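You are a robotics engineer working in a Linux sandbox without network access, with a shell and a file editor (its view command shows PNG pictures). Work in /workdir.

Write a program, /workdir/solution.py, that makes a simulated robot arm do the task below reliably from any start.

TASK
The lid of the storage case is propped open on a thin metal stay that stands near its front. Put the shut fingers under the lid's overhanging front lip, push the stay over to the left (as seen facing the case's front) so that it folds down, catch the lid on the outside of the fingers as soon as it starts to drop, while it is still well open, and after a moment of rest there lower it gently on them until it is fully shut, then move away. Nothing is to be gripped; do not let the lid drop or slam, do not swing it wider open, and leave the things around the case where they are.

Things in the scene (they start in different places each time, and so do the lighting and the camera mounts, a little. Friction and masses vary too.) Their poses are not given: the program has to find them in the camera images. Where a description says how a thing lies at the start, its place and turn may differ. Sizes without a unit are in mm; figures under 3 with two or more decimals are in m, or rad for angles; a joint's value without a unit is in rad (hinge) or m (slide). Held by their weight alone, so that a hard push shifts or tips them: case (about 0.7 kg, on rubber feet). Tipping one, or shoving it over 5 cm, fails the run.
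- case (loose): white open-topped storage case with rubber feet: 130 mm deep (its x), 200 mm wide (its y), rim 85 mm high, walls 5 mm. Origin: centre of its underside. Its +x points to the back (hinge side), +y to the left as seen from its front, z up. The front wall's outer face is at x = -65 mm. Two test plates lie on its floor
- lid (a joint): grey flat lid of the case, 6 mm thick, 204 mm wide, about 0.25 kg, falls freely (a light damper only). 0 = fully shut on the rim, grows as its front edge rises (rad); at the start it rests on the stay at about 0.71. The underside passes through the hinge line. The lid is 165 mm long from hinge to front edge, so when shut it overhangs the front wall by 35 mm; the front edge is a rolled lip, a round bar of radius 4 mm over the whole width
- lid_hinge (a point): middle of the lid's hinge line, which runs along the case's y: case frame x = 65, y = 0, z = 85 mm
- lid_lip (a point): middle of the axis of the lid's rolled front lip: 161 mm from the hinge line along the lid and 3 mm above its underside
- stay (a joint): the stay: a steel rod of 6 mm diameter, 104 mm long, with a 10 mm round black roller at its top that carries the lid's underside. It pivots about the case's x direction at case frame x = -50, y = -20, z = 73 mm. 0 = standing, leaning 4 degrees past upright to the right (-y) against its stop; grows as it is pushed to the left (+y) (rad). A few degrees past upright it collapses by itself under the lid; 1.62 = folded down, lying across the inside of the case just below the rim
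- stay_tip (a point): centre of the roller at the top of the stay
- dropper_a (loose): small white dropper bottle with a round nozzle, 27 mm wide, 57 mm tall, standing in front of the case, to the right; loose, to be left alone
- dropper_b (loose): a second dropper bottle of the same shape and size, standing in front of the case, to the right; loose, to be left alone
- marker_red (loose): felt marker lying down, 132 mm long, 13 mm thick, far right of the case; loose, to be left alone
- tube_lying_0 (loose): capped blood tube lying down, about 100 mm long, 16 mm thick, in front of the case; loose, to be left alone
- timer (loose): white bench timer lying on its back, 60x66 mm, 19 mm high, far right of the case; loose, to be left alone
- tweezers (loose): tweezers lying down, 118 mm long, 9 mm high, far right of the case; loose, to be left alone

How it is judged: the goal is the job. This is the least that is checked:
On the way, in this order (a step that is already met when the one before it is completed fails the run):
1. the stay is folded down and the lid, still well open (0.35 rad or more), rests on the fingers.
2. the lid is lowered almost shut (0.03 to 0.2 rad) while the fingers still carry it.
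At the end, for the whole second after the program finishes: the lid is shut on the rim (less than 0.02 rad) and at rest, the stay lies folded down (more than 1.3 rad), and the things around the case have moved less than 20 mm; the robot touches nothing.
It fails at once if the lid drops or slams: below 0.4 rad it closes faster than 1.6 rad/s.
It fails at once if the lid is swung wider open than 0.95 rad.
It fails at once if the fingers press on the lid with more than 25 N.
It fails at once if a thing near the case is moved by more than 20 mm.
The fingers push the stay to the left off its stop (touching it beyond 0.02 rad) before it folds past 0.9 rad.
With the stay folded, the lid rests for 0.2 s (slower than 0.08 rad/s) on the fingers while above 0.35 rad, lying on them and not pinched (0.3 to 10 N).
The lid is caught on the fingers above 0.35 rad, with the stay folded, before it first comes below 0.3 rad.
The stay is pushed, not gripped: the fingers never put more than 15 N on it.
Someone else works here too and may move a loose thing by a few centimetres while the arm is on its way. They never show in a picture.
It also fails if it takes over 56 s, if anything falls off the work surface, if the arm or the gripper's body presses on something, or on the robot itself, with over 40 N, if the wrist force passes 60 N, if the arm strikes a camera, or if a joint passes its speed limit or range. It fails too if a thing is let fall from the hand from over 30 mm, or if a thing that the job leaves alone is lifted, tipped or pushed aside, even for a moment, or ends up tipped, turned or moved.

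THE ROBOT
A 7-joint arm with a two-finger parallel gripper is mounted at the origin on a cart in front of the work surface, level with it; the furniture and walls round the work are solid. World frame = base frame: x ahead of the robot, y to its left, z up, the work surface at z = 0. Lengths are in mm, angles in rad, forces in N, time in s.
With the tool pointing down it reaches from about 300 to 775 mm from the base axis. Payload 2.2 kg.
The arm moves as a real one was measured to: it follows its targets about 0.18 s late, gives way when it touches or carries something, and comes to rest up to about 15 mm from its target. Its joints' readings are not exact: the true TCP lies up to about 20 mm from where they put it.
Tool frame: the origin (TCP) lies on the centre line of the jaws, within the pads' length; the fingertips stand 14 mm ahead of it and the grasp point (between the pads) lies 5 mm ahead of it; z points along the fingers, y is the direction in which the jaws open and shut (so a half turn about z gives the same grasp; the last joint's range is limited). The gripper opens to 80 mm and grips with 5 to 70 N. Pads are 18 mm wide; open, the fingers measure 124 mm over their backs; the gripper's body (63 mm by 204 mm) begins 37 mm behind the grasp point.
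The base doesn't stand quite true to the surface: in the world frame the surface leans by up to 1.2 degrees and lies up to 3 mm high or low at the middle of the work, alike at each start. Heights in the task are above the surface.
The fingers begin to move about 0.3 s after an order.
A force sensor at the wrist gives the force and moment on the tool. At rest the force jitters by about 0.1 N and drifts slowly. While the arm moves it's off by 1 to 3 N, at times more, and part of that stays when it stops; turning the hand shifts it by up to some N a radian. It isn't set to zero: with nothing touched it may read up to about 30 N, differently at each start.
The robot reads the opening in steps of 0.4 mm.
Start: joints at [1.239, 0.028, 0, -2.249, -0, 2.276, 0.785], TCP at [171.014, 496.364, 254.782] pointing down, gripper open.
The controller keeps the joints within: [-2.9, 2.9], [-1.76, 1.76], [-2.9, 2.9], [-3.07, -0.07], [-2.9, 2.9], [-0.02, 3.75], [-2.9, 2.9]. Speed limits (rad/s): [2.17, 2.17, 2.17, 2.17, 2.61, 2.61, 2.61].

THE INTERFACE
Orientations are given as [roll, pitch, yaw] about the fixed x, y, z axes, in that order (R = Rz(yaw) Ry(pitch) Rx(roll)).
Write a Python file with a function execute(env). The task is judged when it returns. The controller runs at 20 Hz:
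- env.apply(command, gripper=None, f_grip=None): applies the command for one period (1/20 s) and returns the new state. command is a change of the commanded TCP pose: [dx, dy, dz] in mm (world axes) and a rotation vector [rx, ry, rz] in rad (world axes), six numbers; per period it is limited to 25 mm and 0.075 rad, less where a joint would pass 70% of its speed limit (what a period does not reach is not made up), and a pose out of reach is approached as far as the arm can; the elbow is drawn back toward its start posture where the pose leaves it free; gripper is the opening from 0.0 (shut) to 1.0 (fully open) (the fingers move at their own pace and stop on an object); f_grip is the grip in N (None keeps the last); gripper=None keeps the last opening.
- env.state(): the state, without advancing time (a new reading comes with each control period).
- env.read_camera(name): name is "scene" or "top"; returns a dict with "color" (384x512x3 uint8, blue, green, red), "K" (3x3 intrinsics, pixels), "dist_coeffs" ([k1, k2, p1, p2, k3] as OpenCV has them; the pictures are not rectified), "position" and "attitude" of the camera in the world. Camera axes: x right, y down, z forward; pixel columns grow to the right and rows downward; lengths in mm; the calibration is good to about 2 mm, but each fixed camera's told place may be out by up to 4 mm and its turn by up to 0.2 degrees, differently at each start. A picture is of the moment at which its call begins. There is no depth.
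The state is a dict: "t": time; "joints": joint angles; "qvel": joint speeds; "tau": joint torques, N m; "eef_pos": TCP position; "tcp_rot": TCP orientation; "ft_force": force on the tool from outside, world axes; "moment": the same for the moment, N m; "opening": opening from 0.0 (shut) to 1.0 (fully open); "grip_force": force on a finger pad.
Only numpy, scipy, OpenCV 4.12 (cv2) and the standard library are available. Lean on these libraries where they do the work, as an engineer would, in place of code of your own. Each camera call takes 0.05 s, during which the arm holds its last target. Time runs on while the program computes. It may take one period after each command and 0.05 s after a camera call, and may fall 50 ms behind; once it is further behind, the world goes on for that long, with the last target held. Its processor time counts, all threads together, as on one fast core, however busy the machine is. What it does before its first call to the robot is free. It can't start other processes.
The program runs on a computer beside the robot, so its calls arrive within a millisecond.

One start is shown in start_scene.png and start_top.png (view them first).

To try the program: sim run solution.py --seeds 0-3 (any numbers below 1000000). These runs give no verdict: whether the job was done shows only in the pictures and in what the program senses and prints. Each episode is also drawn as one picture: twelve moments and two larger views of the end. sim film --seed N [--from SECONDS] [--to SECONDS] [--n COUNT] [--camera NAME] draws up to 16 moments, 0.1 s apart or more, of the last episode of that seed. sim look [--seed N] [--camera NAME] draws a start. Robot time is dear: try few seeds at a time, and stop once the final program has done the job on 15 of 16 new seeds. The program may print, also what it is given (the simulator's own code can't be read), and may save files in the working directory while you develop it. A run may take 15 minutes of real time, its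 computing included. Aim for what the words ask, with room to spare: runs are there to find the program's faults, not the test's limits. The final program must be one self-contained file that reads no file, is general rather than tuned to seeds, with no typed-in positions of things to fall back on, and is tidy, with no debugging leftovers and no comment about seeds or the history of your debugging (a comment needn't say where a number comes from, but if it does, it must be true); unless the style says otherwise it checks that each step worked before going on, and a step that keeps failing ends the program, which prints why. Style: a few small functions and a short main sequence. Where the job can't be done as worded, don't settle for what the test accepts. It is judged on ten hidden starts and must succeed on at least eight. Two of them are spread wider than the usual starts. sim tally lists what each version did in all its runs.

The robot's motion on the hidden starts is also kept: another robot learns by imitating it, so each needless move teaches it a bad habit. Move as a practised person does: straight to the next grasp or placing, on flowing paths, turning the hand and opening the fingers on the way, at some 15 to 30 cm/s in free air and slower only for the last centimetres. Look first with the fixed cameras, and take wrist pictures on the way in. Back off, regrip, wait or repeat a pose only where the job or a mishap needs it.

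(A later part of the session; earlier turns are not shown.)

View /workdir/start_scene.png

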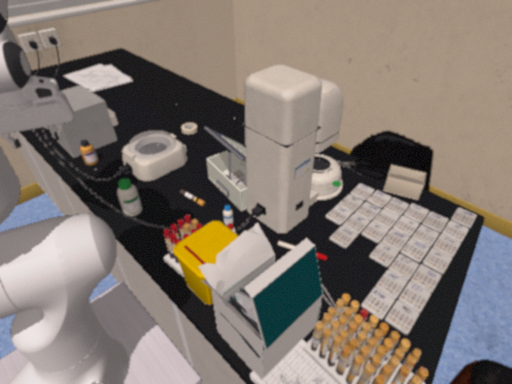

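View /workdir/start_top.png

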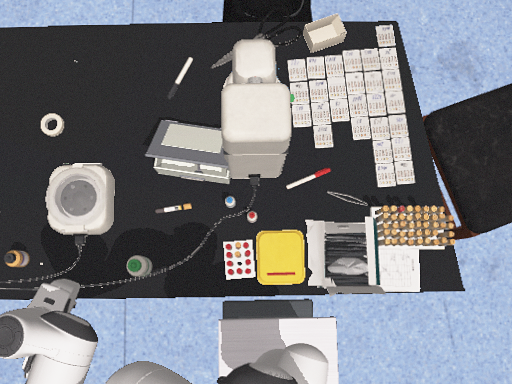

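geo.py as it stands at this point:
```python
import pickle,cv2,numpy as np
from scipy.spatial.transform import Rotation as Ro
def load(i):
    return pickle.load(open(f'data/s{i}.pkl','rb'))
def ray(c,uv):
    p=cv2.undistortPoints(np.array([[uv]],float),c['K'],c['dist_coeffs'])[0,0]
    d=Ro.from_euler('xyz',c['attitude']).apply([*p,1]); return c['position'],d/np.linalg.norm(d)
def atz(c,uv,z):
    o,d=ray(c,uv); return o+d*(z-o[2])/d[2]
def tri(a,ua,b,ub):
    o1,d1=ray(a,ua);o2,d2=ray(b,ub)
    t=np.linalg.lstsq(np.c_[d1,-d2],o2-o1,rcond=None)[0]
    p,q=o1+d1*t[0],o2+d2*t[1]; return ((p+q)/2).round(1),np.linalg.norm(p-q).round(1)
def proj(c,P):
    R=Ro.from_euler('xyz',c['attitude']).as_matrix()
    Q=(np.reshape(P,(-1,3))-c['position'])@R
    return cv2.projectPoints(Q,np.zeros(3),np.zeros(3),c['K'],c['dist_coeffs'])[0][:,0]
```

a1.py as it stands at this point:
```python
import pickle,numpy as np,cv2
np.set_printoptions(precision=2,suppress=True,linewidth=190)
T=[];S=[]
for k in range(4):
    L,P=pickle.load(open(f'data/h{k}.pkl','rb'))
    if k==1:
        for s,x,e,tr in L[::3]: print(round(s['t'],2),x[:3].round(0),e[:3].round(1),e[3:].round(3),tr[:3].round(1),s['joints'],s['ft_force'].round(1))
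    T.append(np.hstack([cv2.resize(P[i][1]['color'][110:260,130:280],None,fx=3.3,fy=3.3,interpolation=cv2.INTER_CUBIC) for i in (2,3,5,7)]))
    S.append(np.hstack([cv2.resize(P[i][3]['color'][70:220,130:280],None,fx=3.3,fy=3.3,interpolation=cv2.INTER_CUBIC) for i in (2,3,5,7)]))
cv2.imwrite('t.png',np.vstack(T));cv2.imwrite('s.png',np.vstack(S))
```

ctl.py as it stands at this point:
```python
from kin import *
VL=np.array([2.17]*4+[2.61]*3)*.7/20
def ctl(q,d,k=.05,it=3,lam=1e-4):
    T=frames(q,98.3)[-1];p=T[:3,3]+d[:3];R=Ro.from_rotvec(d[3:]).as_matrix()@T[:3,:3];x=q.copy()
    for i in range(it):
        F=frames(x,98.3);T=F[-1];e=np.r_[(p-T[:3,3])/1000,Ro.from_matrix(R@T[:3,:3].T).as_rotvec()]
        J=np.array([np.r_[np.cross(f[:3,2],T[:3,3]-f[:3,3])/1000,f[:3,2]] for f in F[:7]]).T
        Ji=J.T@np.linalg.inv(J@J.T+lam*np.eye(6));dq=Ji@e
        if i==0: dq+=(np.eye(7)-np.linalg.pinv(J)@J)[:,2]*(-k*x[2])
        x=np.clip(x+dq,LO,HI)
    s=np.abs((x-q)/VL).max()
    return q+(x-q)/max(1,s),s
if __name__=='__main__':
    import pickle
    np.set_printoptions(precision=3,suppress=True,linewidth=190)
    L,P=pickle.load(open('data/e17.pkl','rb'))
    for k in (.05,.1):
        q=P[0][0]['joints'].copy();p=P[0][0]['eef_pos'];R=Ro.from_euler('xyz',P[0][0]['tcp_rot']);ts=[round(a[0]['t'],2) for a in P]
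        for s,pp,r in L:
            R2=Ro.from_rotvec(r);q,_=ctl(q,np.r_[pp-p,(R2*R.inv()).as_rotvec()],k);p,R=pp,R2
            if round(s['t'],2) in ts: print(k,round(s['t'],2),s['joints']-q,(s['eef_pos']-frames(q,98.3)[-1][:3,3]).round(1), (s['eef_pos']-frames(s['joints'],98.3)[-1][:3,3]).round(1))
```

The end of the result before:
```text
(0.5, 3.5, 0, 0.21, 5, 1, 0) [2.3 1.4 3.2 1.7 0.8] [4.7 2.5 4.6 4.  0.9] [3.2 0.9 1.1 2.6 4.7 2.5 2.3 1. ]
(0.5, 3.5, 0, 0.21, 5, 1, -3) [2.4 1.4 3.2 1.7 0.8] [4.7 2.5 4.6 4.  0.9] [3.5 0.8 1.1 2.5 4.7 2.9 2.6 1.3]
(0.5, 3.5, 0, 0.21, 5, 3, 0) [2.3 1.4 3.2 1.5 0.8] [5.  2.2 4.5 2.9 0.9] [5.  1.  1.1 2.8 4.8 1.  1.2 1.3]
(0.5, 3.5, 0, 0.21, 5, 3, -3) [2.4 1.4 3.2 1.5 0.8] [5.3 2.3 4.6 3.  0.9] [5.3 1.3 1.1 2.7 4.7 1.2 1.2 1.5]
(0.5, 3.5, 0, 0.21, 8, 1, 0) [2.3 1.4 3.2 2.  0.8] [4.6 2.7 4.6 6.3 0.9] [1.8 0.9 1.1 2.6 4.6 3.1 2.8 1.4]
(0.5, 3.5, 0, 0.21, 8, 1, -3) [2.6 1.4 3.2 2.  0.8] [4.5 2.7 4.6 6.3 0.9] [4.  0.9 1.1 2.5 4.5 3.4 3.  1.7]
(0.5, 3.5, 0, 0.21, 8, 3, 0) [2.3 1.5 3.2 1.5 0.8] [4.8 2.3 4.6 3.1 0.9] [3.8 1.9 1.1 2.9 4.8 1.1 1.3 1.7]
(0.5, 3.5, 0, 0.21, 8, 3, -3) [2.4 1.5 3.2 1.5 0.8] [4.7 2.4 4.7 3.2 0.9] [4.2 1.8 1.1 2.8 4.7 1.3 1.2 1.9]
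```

```bash
cd /workdir; cat > vis.py <<'E'
import numpy as np, cv2
from scipy.spatial.transform import Rotation
from scipy.optimize import least_squares
from scipy.ndimage import map_coordinates
def lid_point(d,y,h,a): return [65-d*np.cos(a)+h*np.sin(a),y,85+d*np.sin(a)+h*np.cos(a)]
class Picture:
    def __init__(s,shot,shift=(0,0)):
        s.color=shot['color'];s.K,s.k1,s.origin=shot['K'],shot['dist_coeffs'][0],shot['position']
        s.R=Rotation.from_euler('xyz',shot['attitude']).as_matrix();s.shift=np.array(shift,float)
        s.grey=cv2.GaussianBlur(cv2.cvtColor(shot['color'],cv2.COLOR_BGR2GRAY).astype(np.float32),(0,0),.6)
        soft=cv2.GaussianBlur(np.sqrt(s.grey),(0,0),.8)
        g=np.dstack([cv2.Sobel(soft,-1,1,0),cv2.Sobel(soft,-1,0,1)]);s.slope=g/(np.linalg.norm(g,axis=2,keepdims=True)+2)
    def pixels(s,P):
        Q=(P-s.origin)@s.R;u=Q[...,:2]/Q[...,2:]
        return u*(1+s.k1*(u*u).sum(-1,keepdims=True))*s.K[0,0]+s.K[:2,2]+s.shift
    def outline(s,corners,rounding=0,step=5):
        ring=corners[cv2.convexHull(s.pixels(corners).astype(np.float32),returnPoints=False)[:,0]]
        P=[];N=[]
        for a,b in zip(ring,np.roll(ring,-1,0)):
            n=int(np.linalg.norm(b-a)/step)
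            t=s.pixels(b)-s.pixels(a)
            if np.linalg.norm(t)<3: continue
            out=np.cross(b-a,a-s.origin)
            P.append(a+np.outer((np.arange(n)+.5)/n,b-a)+rounding*out/np.linalg.norm(out));N.append(np.tile([-t[1],t[0]]/np.linalg.norm(t),(n,1)))
        return np.vstack(P),np.vstack(N)
    def match(s,P,N,r):
        S=0
        for (u,v),n in zip(np.round(s.pixels(P)).astype(int),N.astype(np.float32)):
            S=S+s.slope[v-r:v+r+1,u-r:u+r+1]@n
        return S/len(P)
    def edges(s,P,N,r):
        u=s.pixels(P);t=np.arange(-r-.75,r+.8,.25);q=u[:,None]+N[:,None]*t[:,None]
        g=map_coordinates(s.grey,[q[...,1],q[...,0]],order=1);g=g[:,6:]-g[:,:-6];k=g.argmax(1)
        ok=(k>0)&(k<g.shape[1]-1)&(g.max(1)>8)
        return u+N*t[k+3][:,None],ok
E
cat > cal1.py <<'E'
from vis import *
from geo import load
np.set_printoptions(precision=3,suppress=True,linewidth=190)
PP=np.load('poses.npy');A=np.array
def solids(m):
    d0,d1,w,foot,a=m[:5]
    return [(A([[x,y,z] for x in(-65,65) for y in(-100,100) for z in(foot,85)]),0),
     (A([lid_point(d,y,3,a) for d in(3,162) for y in(-99,99)]),3),
     (A([lid_point(d,y,6.3,a) for d in(d0,d1) for y in(-w,w)]),0)]
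def pose(p,m):
    tilt=Rotation.from_rotvec([m[5],m[6],0]);c=A([580,240,0]);R=tilt*Rotation.from_euler('z',p[2])
    return R,c+tilt.apply(np.r_[p[:2],0]-c)+[0,0,m[7]]
m=A([18,117,75,2,.71,0,0,0.]);X=np.c_[PP,np.zeros((32,2))]
pics=[(Picture(load(i)['top'][0]),Picture(load(i)['scene'][0])) for i in range(32)]
def allout(pic,p,m):
    R,t=pose(p,m);o=[pic.outline(R.apply(c)+t,r) for c,r in solids(m)]
    return np.vstack([a for a,b in o]),np.vstack([b for a,b in o]),np.concatenate([[i]*len(a) for i,(a,b) in enumerate(o)])
if __name__=='__main__':
  out=[]
  for i in range(32):
    S=pics[i][1];P,N,I=allout(S,X[i],m);M=S.match(P[I<2],N[I<2],8);l=A(cv2.minMaxLoc(M)[3])-8;X[i,3:]=l;S.shift=l*1.;print(i,l,M.max().round(2),end='; ')
    if i<8:
      for pic,o in zip(pics[i],([125,105],[150,110])):
        P,N,I=allout(pic,X[i],m);e,ok=pic.edges(P,N,2.5)
        im=cv2.resize(pic.color[o[1]:o[1]+120,o[0]:o[0]+120],None,fx=4,fy=4,interpolation=cv2.INTER_CUBIC)
        for a,b,k in zip(pic.pixels(P),e,ok):
            cv2.circle(im,tuple(np.round((a-o+.5)*4-.5).astype(int)),1,(0,0,255),-1)
            if k: cv2.circle(im,tuple(np.round((b-o+.5)*4-.5).astype(int)),1,(0,255,0),-1)
        out.append(im)
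  cv2.imwrite('t.png',np.vstack([np.hstack(out[i:i+4]) for i in (0,4,8,12)]))
E
python3 cal1.py
```

View /workdir/t.png

```text
0 [-1  0] 0.39; 1 [2 1] 0.37; 2 [-3  1] 0.36; 3 [-1  0] 0.4; 4 [0 0] 0.34; 5 [1 0] 0.41; 6 [-1 -1] 0.42; 7 [-2  0] 0.6; 8 [1 0] 0.39; 9 [-3  0] 0.4; 10 [1 1] 0.33; 11 [1 0] 0.49; 12 [-1  0] 0.49; 13 [-1  1] 0.36; 14 [1 1] 0.38; 15 [0 0] 0.58; 16 [ 1 -1] 0.43; 17 [1 0] 0.35; 18 [2 3] 0.32; 19 [-1  3] 0.33; 20 [0 0] 0.37; 21 [-1  0] 0.45; 22 [0 1] 0.41; 23 [-1  0] 0.5; 24 [2 2] 0.38; 25 [2 1] 0.36; 26 [-1  0] 0.39; 27 [-1  1] 0.39; 28 [1 1] 0.39; 29 [ 3 -1] 0.47; 30 [ 0 -2] 0.49; 31 [-1  1] 0.42;
```

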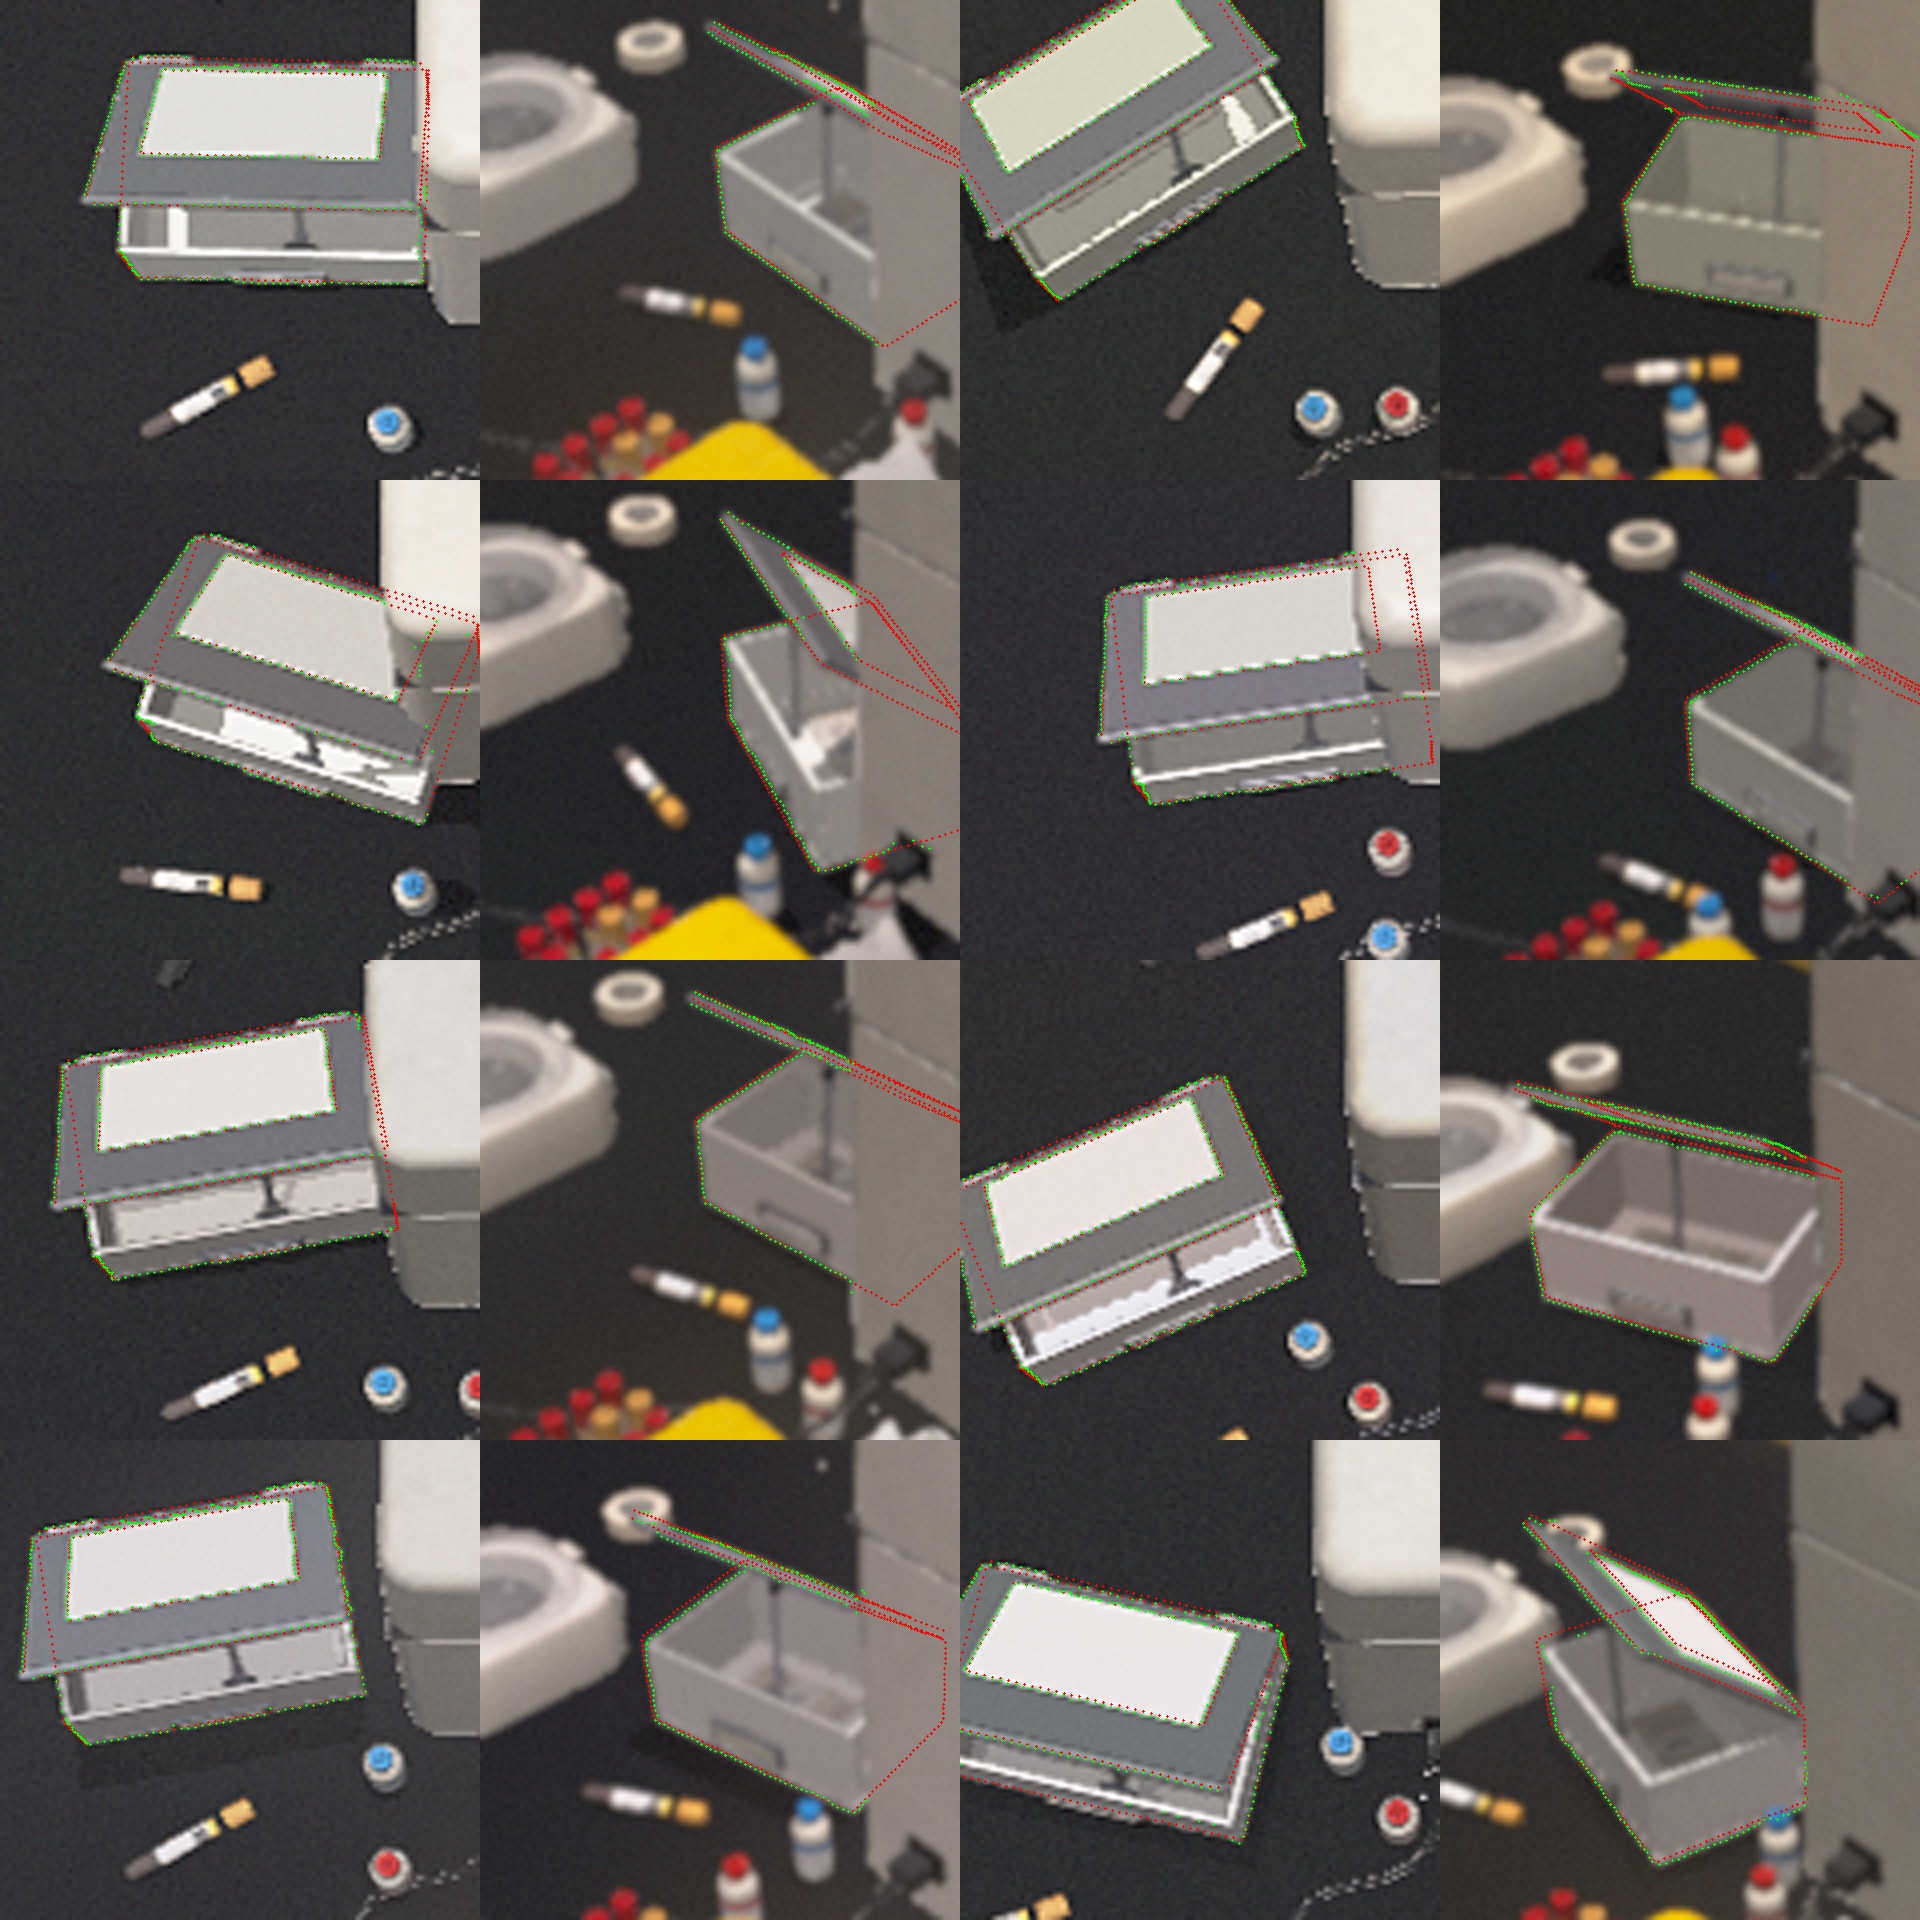

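```bash
cd /workdir; cat > bund.py <<'E'
from vis import *
import scipy.sparse as sp
def outw(s,corners,step=5):
    idx=cv2.convexHull(s.pixels(corners).astype(np.float32),returnPoints=False)[:,0];W=[];O=[];N=[]
    for i,j in zip(idx,np.roll(idx,-1)):
        a,b=corners[i],corners[j];n=int(np.linalg.norm(b-a)/step);t=s.pixels(b)-s.pixels(a)
        if np.linalg.norm(t)<3: continue
        out=np.cross(b-a,a-s.origin);w=np.zeros((n,len(corners)));w[:,j]=(np.arange(n)+.5)/n;w[:,i]=1-w[:,j]
        W.append(w);O.append(np.tile(out/np.linalg.norm(out),(n,1)));N.append(np.tile([-t[1],t[0]]/np.linalg.norm(t),(n,1)))
    return np.vstack(W),np.vstack(O),np.vstack(N)
def gn(funcs,g,X,sg,sx,g0,X0,it=4,c=.5):
    # funcs[i](g,x)->residuals in px
    for _ in range(it):
        ng,nx=len(g),X.shape[1];H=np.diag(np.r_[1/sg**2,np.tile(1/sx**2,len(X))]);b=H@np.r_[g0-g,(X0-X).ravel()];R=[]
        for i,f in enumerate(funcs):
            z=np.r_[g,X[i]];h=np.r_[sg,sx]*1e-3;r=f(g,X[i]);R.append(r)
            J=np.array([(f(*np.split(z+d,[ng]))-r)/d.sum() for d in np.diag(h)]).T
            w=1/(1+(r/c)**2)**2/1.0;k=np.r_[:ng,ng+i*nx:ng+(i+1)*nx]
            H[np.ix_(k,k)]+=J.T@(J*w[:,None]);b[k]-=J.T@(w*r)
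        d=np.linalg.solve(H,b);g=g+d[:ng];X=X+d[ng:].reshape(X.shape)
    return g,X,np.sqrt(np.diag(np.linalg.inv(H)))[:ng],np.concatenate(R)
def campix(pic,P,c):
    return pic.pixels(Rotation.from_rotvec(c[3:]).apply(P-pic.origin-c[:3])+pic.origin)
SC=np.array([2.3]*3+[.002]*3)
E
cat > cal2.py <<'E'
from cal1 import *
from bund import *
m=A([18,117,75,2,.71,0,0,0,0,0]);X=np.c_[PP,np.zeros((32,12))]
sg=A([5,5,5,3,.02,.02,.02,3,1,1]);sx=np.r_[50,50,1,SC,SC];m0=m.copy();X0=X.copy()
def mk(i,r):
    R,t=pose(X[i],m);obs=[]
    for c,pic in enumerate(pics[i]):
        for k,(co,ro) in enumerate(solids(m)):
            if c==1 and k==2: continue
            W,O,N=outw(pic,R.apply(co)+t);B=W@co;keep=(B[:,0]<(20,55,99)[k])
            if c==0 and k==0: keep&=B[:,0]<-55
            W,O,N=W[keep],O[keep],N[keep];P=R.apply(W@co)+t+ro*O;cc=X[i,3+6*c:9+6*c]
            e,ok=pic.edges(Rotation.from_rotvec(cc[3:]).apply(P-pic.origin-cc[:3])+pic.origin,N,r)
            obs.append((c,k,W[ok],O[ok],N[ok],e[ok]))
    def f(m,x):
        R,t=pose(x,m);so=solids(m)
        return np.concatenate([((campix(pics[i][c],R.apply(W@so[k][0])+t+so[k][1]*O,x[3+6*c:9+6*c])-e)*N).sum(1)-m[8+c] for c,k,W,O,N,e in obs if len(W)])
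    return f
for r,c in((4,3),(3,1.5),(2.5,1),(2,.8),(2,.8)):
    m,X,sd,R=gn([mk(i,r) for i in range(32)],m,X,sg,sx,m0,X0,3,c);print(m,np.median(abs(R)))
print(sd);print(X[:,3:].std(0),X[:,3:].mean(0));np.savez('case_cal.npz',m=m,X=X)
E
python3 cal2.py
```

```text
[ 15.246 118.39   74.836  -0.682   0.694  -0.022   0.013  -2.149   0.018  -0.193] 0.25264098677261376
[ 15.025 118.065  75.028   1.498   0.694  -0.022   0.018  -3.767  -0.001   0.036] 0.20369987205071255
[ 15.104 117.919  75.076   2.657   0.697  -0.021   0.018  -4.75    0.008   0.146] 0.2086235005166064
[ 15.245 117.955  75.104   3.2     0.698  -0.021   0.018  -4.897   0.002   0.196] 0.1987533756790433
[ 15.23  117.932  75.108   3.195   0.698  -0.021   0.018  -4.919  -0.001   0.196] 0.22556242962535603
[0.404 0.206 0.117 0.362 0.003 0.001 0.002 0.901 0.041 0.035]
[0.799 0.694 0.564 0.001 0.001 0.    0.799 0.704 1.096 0.001 0.001 0.001] [ 0.063  0.25   0.036 -0.     0.    -0.    -0.062 -0.247  0.054 -0.    -0.     0.   ]
```

```bash
cd /workdir; sed -i 's/m=A(\[18,117,75,2,.71,0,0,0,0,0\])/m=A([15,118,75,3,.707,-.02,0.005,-4,0,0])/; s/sg=A(\[5,5,5,3,.02,/sg=A([5,5,5,3,.0005,/' cal2.py; python3 cal2.py
cat > cal3.py <<'E'
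from bund import *
import pickle,kin
np.set_printoptions(precision=3,suppress=True,linewidth=190);A=np.array
def hand(m):
    t0,t1,t2,yp0,yp1,ym0,ym1,r,zf,zb,zm=m[:11]
    return A([[s*(t-r),y,z] for s in(-1,1) for t,z,ys in((t0,zf-r,(yp0-r,ym0+r)),(t1,zm,(yp1-r,ym1+r)),(t2,zb,(yp1-r,ym1+r))) for y in ys]),r
m=A([19,25,27,100,100,-102,-102,5,-32,-90,-65,0,0.])
EP=[]
for k in range(4):
    L,P=pickle.load(open(f'data/h{k}.pkl','rb'));EP.append([(c,p[2*c]['joints'],Picture(p[2*c+1])) for p in P[1:] for c in(0,1)])
L,P=pickle.load(open('data/e17.pkl','rb'));EP.append([(c,p[0]['joints'],Picture(p[c+1])) for p in P[1:11] for c in(0,1)])
def world(B,q): T=kin.frames(q,98.3)[-1];return B@T[:3,:3].T+T[:3,3]
def draw(m,X,name,sel):
    out=[]
    for i,j in sel:
        c,q,pic=EP[i][j];co,r=hand(m);Wc=world(co,q+X[i,:7]);W,O,N=outw(pic,Wc,4);u=campix(pic,W@Wc+r*O,X[i,7+6*c:13+6*c])
        o=np.round(u.mean(0)-50).astype(int).clip(0);im=cv2.resize(pic.color[o[1]:o[1]+100,o[0]:o[0]+100],None,fx=5,fy=5,interpolation=cv2.INTER_CUBIC)
        for a in u: cv2.circle(im,tuple(np.round((a-o+.5)*5-.5).astype(int)),1,(0,0,255),-1)
        F=world(A([[x,y*s,z] for x in(-9,9) for s in(-1,1) for y,z in((0,14),(12,14),(24,-25))]),q+X[i,:7])
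        for a in campix(pic,F,X[i,7+6*c:13+6*c]): cv2.circle(im,tuple(np.round((a-o+.5)*5-.5).astype(int)),1,(0,255,0),-1)
        out.append(im)
    cv2.imwrite(name,np.vstack([np.hstack(out[i:i+4]) for i in range(0,len(out),4)]))
if __name__=='__main__':
    draw(m,np.zeros((5,19)),'t.png',[(i,j) for i in range(4) for j in(2,3,8,9)])
E
python3 cal3.py
```

View /workdir/t.png

```text
[ 13.688 118.003  74.879   0.19    0.707  -0.022   0.005  -4.42    0.011  -0.169] 0.23837718001955188
[ 14.39  117.754  74.972   2.046   0.707  -0.02    0.01   -5.645   0.041   0.028] 0.20339303720379415
[ 14.61  117.703  75.04    3.045   0.707  -0.019   0.011  -6.232   0.039   0.134] 0.19885058179143494
[ 14.862 117.72   75.055   3.633   0.707  -0.02    0.012  -6.253   0.037   0.196] 0.18699303406421655
[ 14.831 117.679  75.06    3.749   0.707  -0.02    0.012  -6.379   0.041   0.212] 0.2049359444146926
[0.387 0.197 0.117 0.353 0.    0.001 0.001 0.839 0.041 0.035]
[0.788 0.691 0.546 0.001 0.001 0.    0.79  0.702 1.069 0.001 0.001 0.001] [ 0.095  0.425  0.065 -0.     0.    -0.    -0.097 -0.424 -0.021  0.    -0.     0.   ]
```

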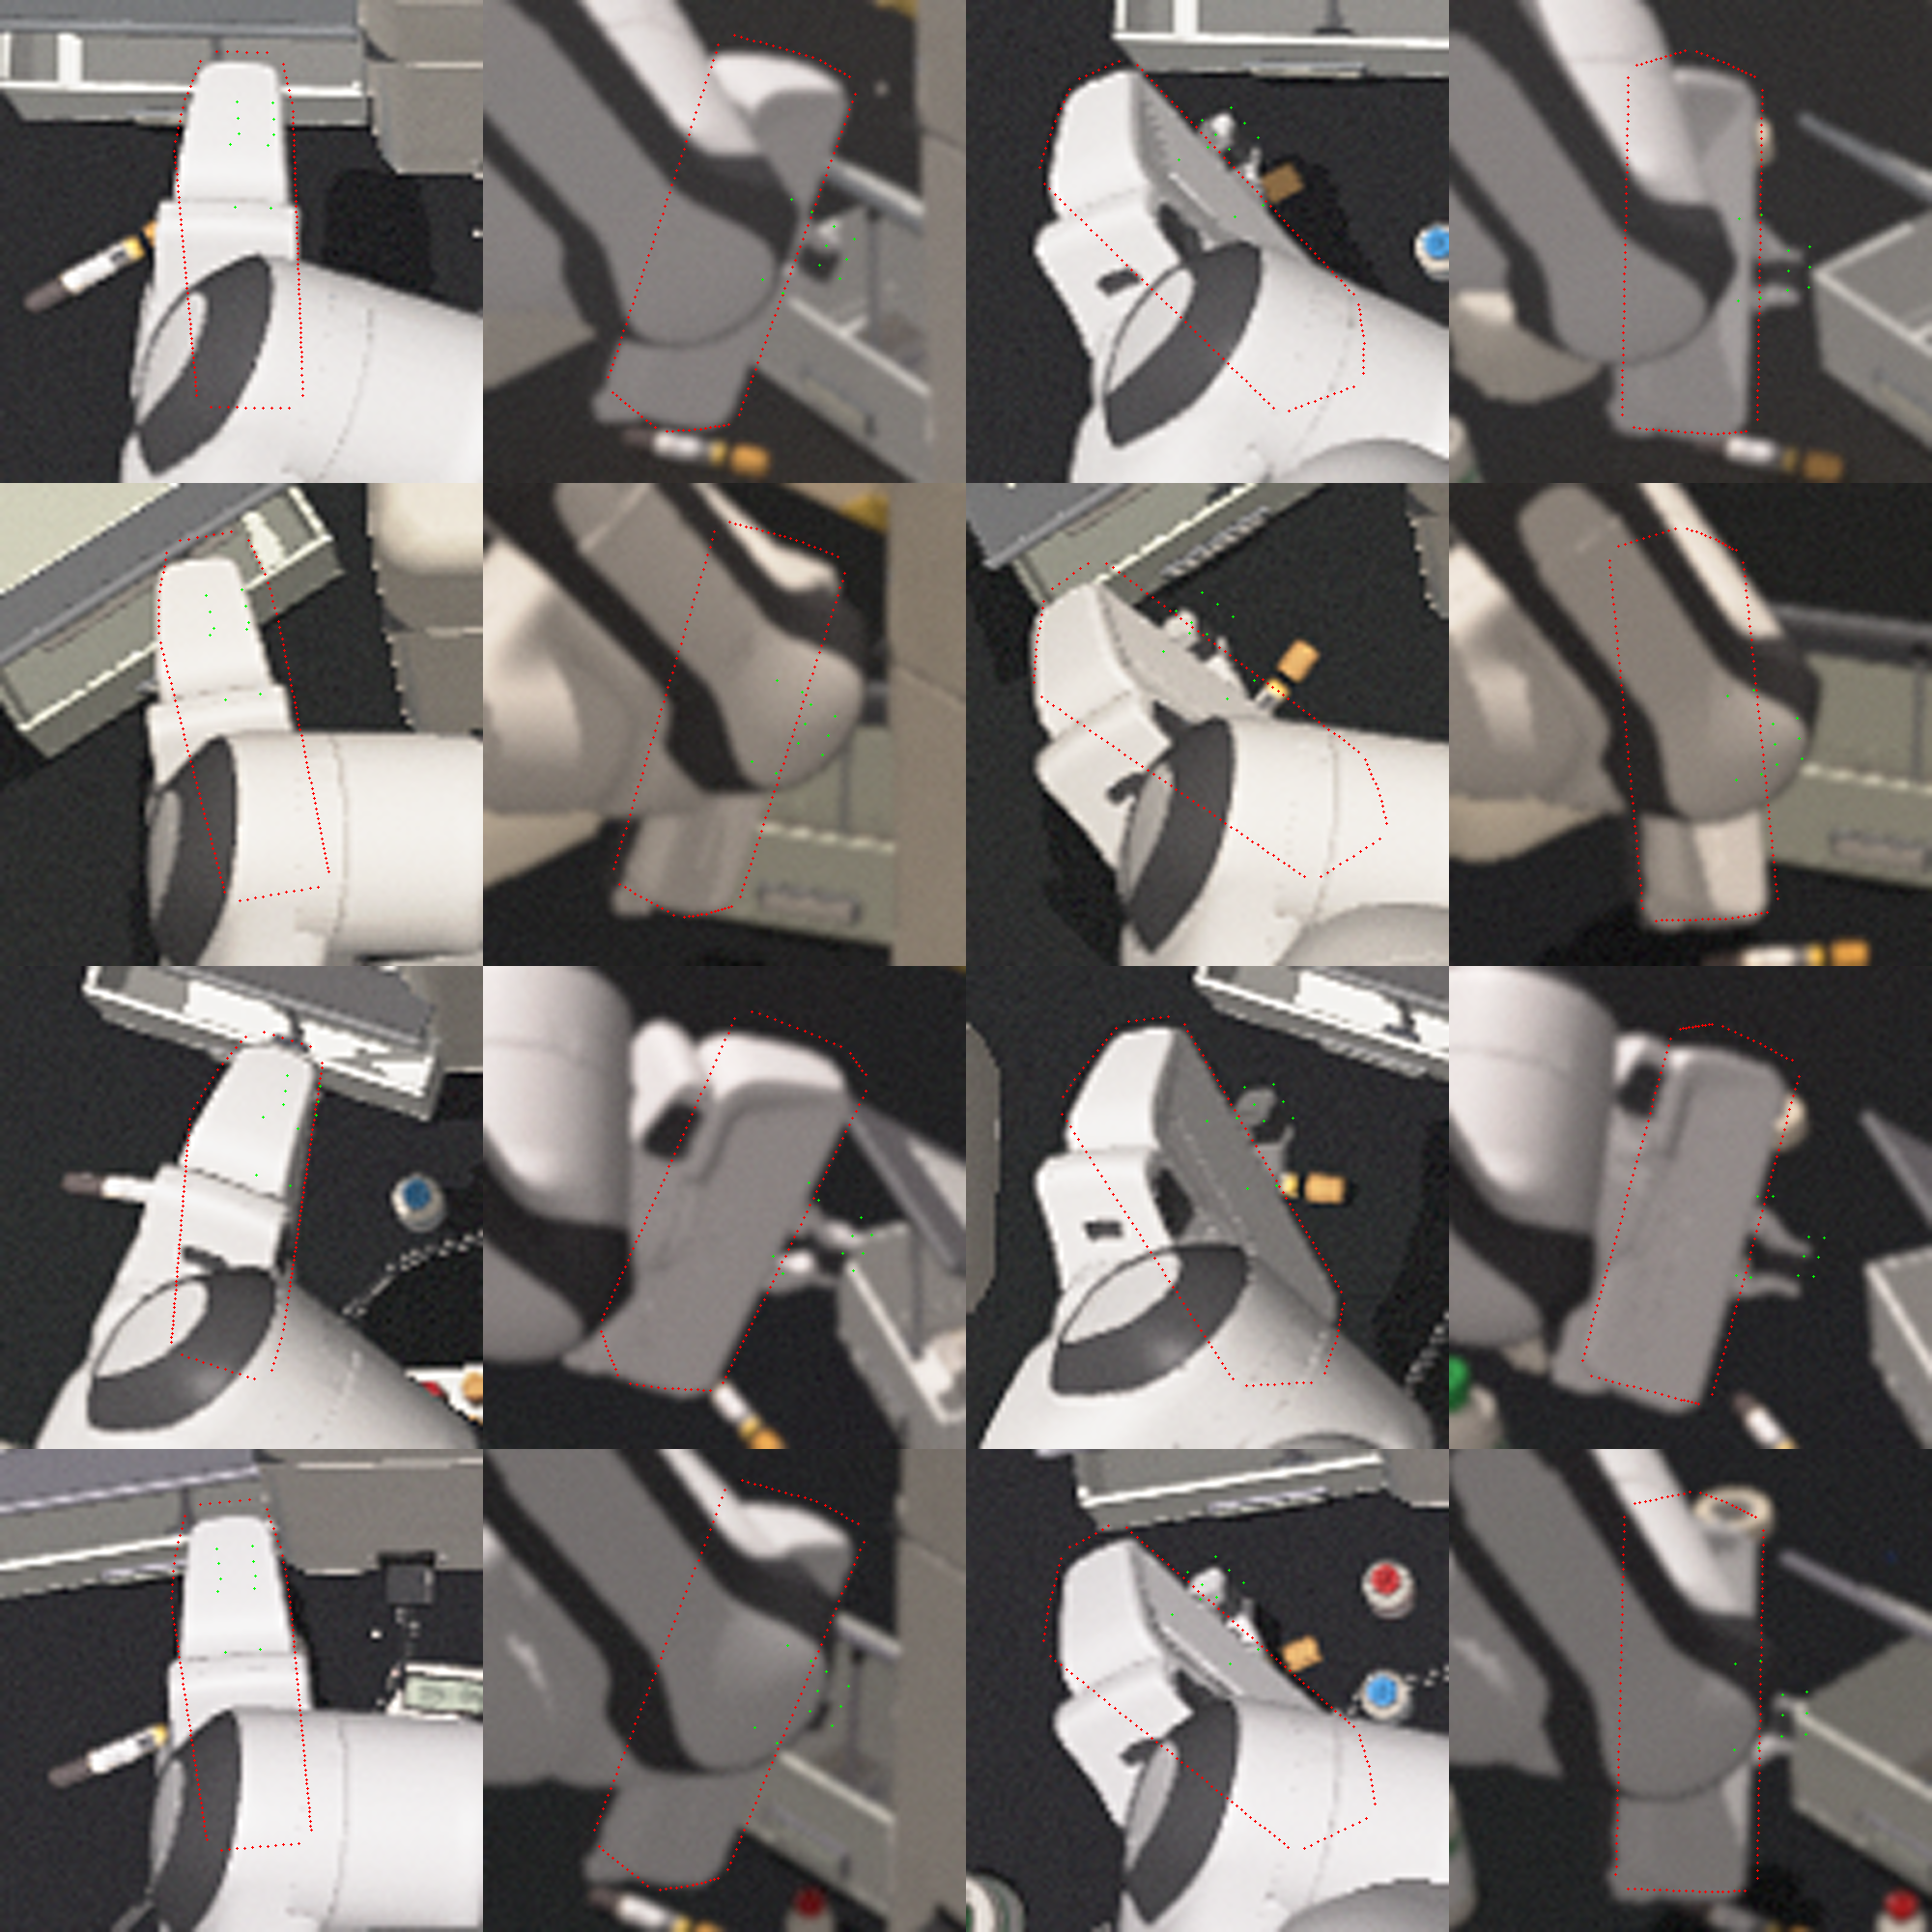

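```bash
cd /workdir; cat > cal4.py <<'E'
from cal3 import *
X=np.zeros((5,19));m=A([17,25,25,100,100,-100,-100,5,-32.3,-90,-65,0,0.2]);m0=m.copy();X0=X.copy()
sg=A([5,5,5,5,5,5,5,3,.1,.1,.1,.2,.2]);sx=np.r_[[.01]*7,SC,SC]
def mk(i,rr):
    obs=[];co,r=hand(m)
    for c,q,pic in EP[i]:
        Wc=world(co,q+X[i,:7]);W,O,N=outw(pic,Wc,4);B=W@co;keep=B[:,2]>-84;W,O,N=W[keep],O[keep],N[keep];cc=X[i,7+6*c:13+6*c]
        e,ok=pic.edges(Rotation.from_rotvec(cc[3:]).apply(W@Wc+r*O-pic.origin-cc[:3])+pic.origin,N,rr)
        if ok.any(): obs.append((c,q,pic,W[ok],O[ok],N[ok],e[ok]))
    def f(m,x):
        co,r=hand(m)
        return np.concatenate([((campix(pic,world(W@co,q+x[:7])+r*O,x[7+6*c:13+6*c])-e)*N).sum(1)-m[11+c] for c,q,pic,W,O,N,e in obs])
    return f
for r,c in((6,5),(5,3),(3,1.5),(2.5,1),(2,.8),(2,.8),(2,.6)):
    m,X,sd,R=gn([mk(i,r) for i in range(5)],m,X,sg,sx,m0,X0,3,c);print(m,np.median(abs(R)))
print(sd);print(X)
for i in range(5):
    print([(world(A([0,0,14.]),EP[i][j][1]+X[i,:7])-world(A([0,0,14.]),EP[i][j][1])).round(1) for j in (2,4,6,12)])
np.savez('hand_cal.npz',m=m,X=X)
draw(m,X,'t.png',[(i,j) for i in range(4) for j in(2,3,8,9)])
E
python3 cal4.py
```

View /workdir/t.png

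```text
[  18.122   22.278   19.849   97.556   99.182  -97.774 -100.277    7.78   -32.352  -89.998  -65.028    0.281    0.464] 0.7413445110014726
[  17.965   23.512   18.961   98.375   98.815 -100.297  -99.888    8.421  -32.327  -89.999  -64.997    0.007    0.294] 0.5405944581118065
[  19.166   22.593   17.168   99.      98.646 -100.147  -99.014    7.875  -32.292  -89.999  -65.059    0.199    0.358] 0.3969590551816153
[  18.802   23.248   18.274   99.071   98.182 -100.726  -98.136    7.022  -32.312  -89.999  -65.018   -0.017    0.256] 0.33996838296878595
[  18.966   23.027   18.41    99.159   98.177 -100.795  -97.944    6.784  -32.307  -89.999  -65.019   -0.023    0.253] 0.2790391602003806
[  19.099   22.938   17.981   99.138   98.208 -100.786  -98.018    6.708  -32.308  -89.999  -65.02    -0.033    0.245] 0.26486374320694805
[  19.137   22.845   17.494   99.275   98.275 -100.76   -98.033    6.627  -32.306  -89.999  -65.013   -0.057    0.25 ] 0.2712329384829667
[0.402 0.345 1.011 0.406 0.461 0.466 0.554 0.849 0.099 0.1   0.1   0.141 0.131]
[[ 0.002  0.006  0.003 -0.004  0.01  -0.005  0.012 -0.036 -1.254  1.219  0.    -0.001 -0.     1.039  0.166 -0.966  0.001  0.001  0.   ]
 [ 0.003  0.001  0.005 -0.009  0.012  0.001  0.008  1.558 -2.393  1.15   0.002  0.001  0.    -0.052  0.693  0.016  0.     0.    -0.001]
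 [ 0.003  0.005  0.005 -0.006  0.012 -0.005  0.006 -0.998 -0.507 -0.615  0.    -0.001 -0.     1.66  -1.091  0.745  0.     0.001  0.001]
 [-0.     0.003  0.003 -0.008  0.009 -0.001  0.004  0.811  0.085  0.37  -0.     0.    -0.     0.903 -1.09   0.356  0.     0.001  0.001]
 [ 0.003  0.003  0.004 -0.011  0.018 -0.005  0.002  1.589 -0.597  0.765  0.     0.001 -0.    -0.047  0.049 -1.19   0.    -0.     0.   ]]
[array([-2.8,  1. , -4.6]), array([-2.9,  1.3, -4.7]), array([-3.3,  0.7, -4.8]), array([-3.8,  0.4, -4.8])]
[array([-5.6,  2.8, -4.6]), array([-5.7,  3.1, -4.5]), array([-5.9,  2.2, -4.4]), array([-6.5,  2.1, -3.6])]
[array([-4.6,  0.4, -4.9]), array([-4.7,  0.8, -5. ]), array([-5.2,  0.3, -5.3]), array([-5.7,  0.2, -5.3])]
[array([-4. , -0.4, -4.9]), array([-4.1, -0.3, -4.9]), array([-4.1, -1. , -4.9]), array([-4.6, -1.1, -4.4])]
[array([-5.1,  0.4, -5.8]), array([-5.6,  0.2, -5.8]), array([-6.6, -1.3, -6.7]), array([-5.4,  0.3, -5.8])]
```

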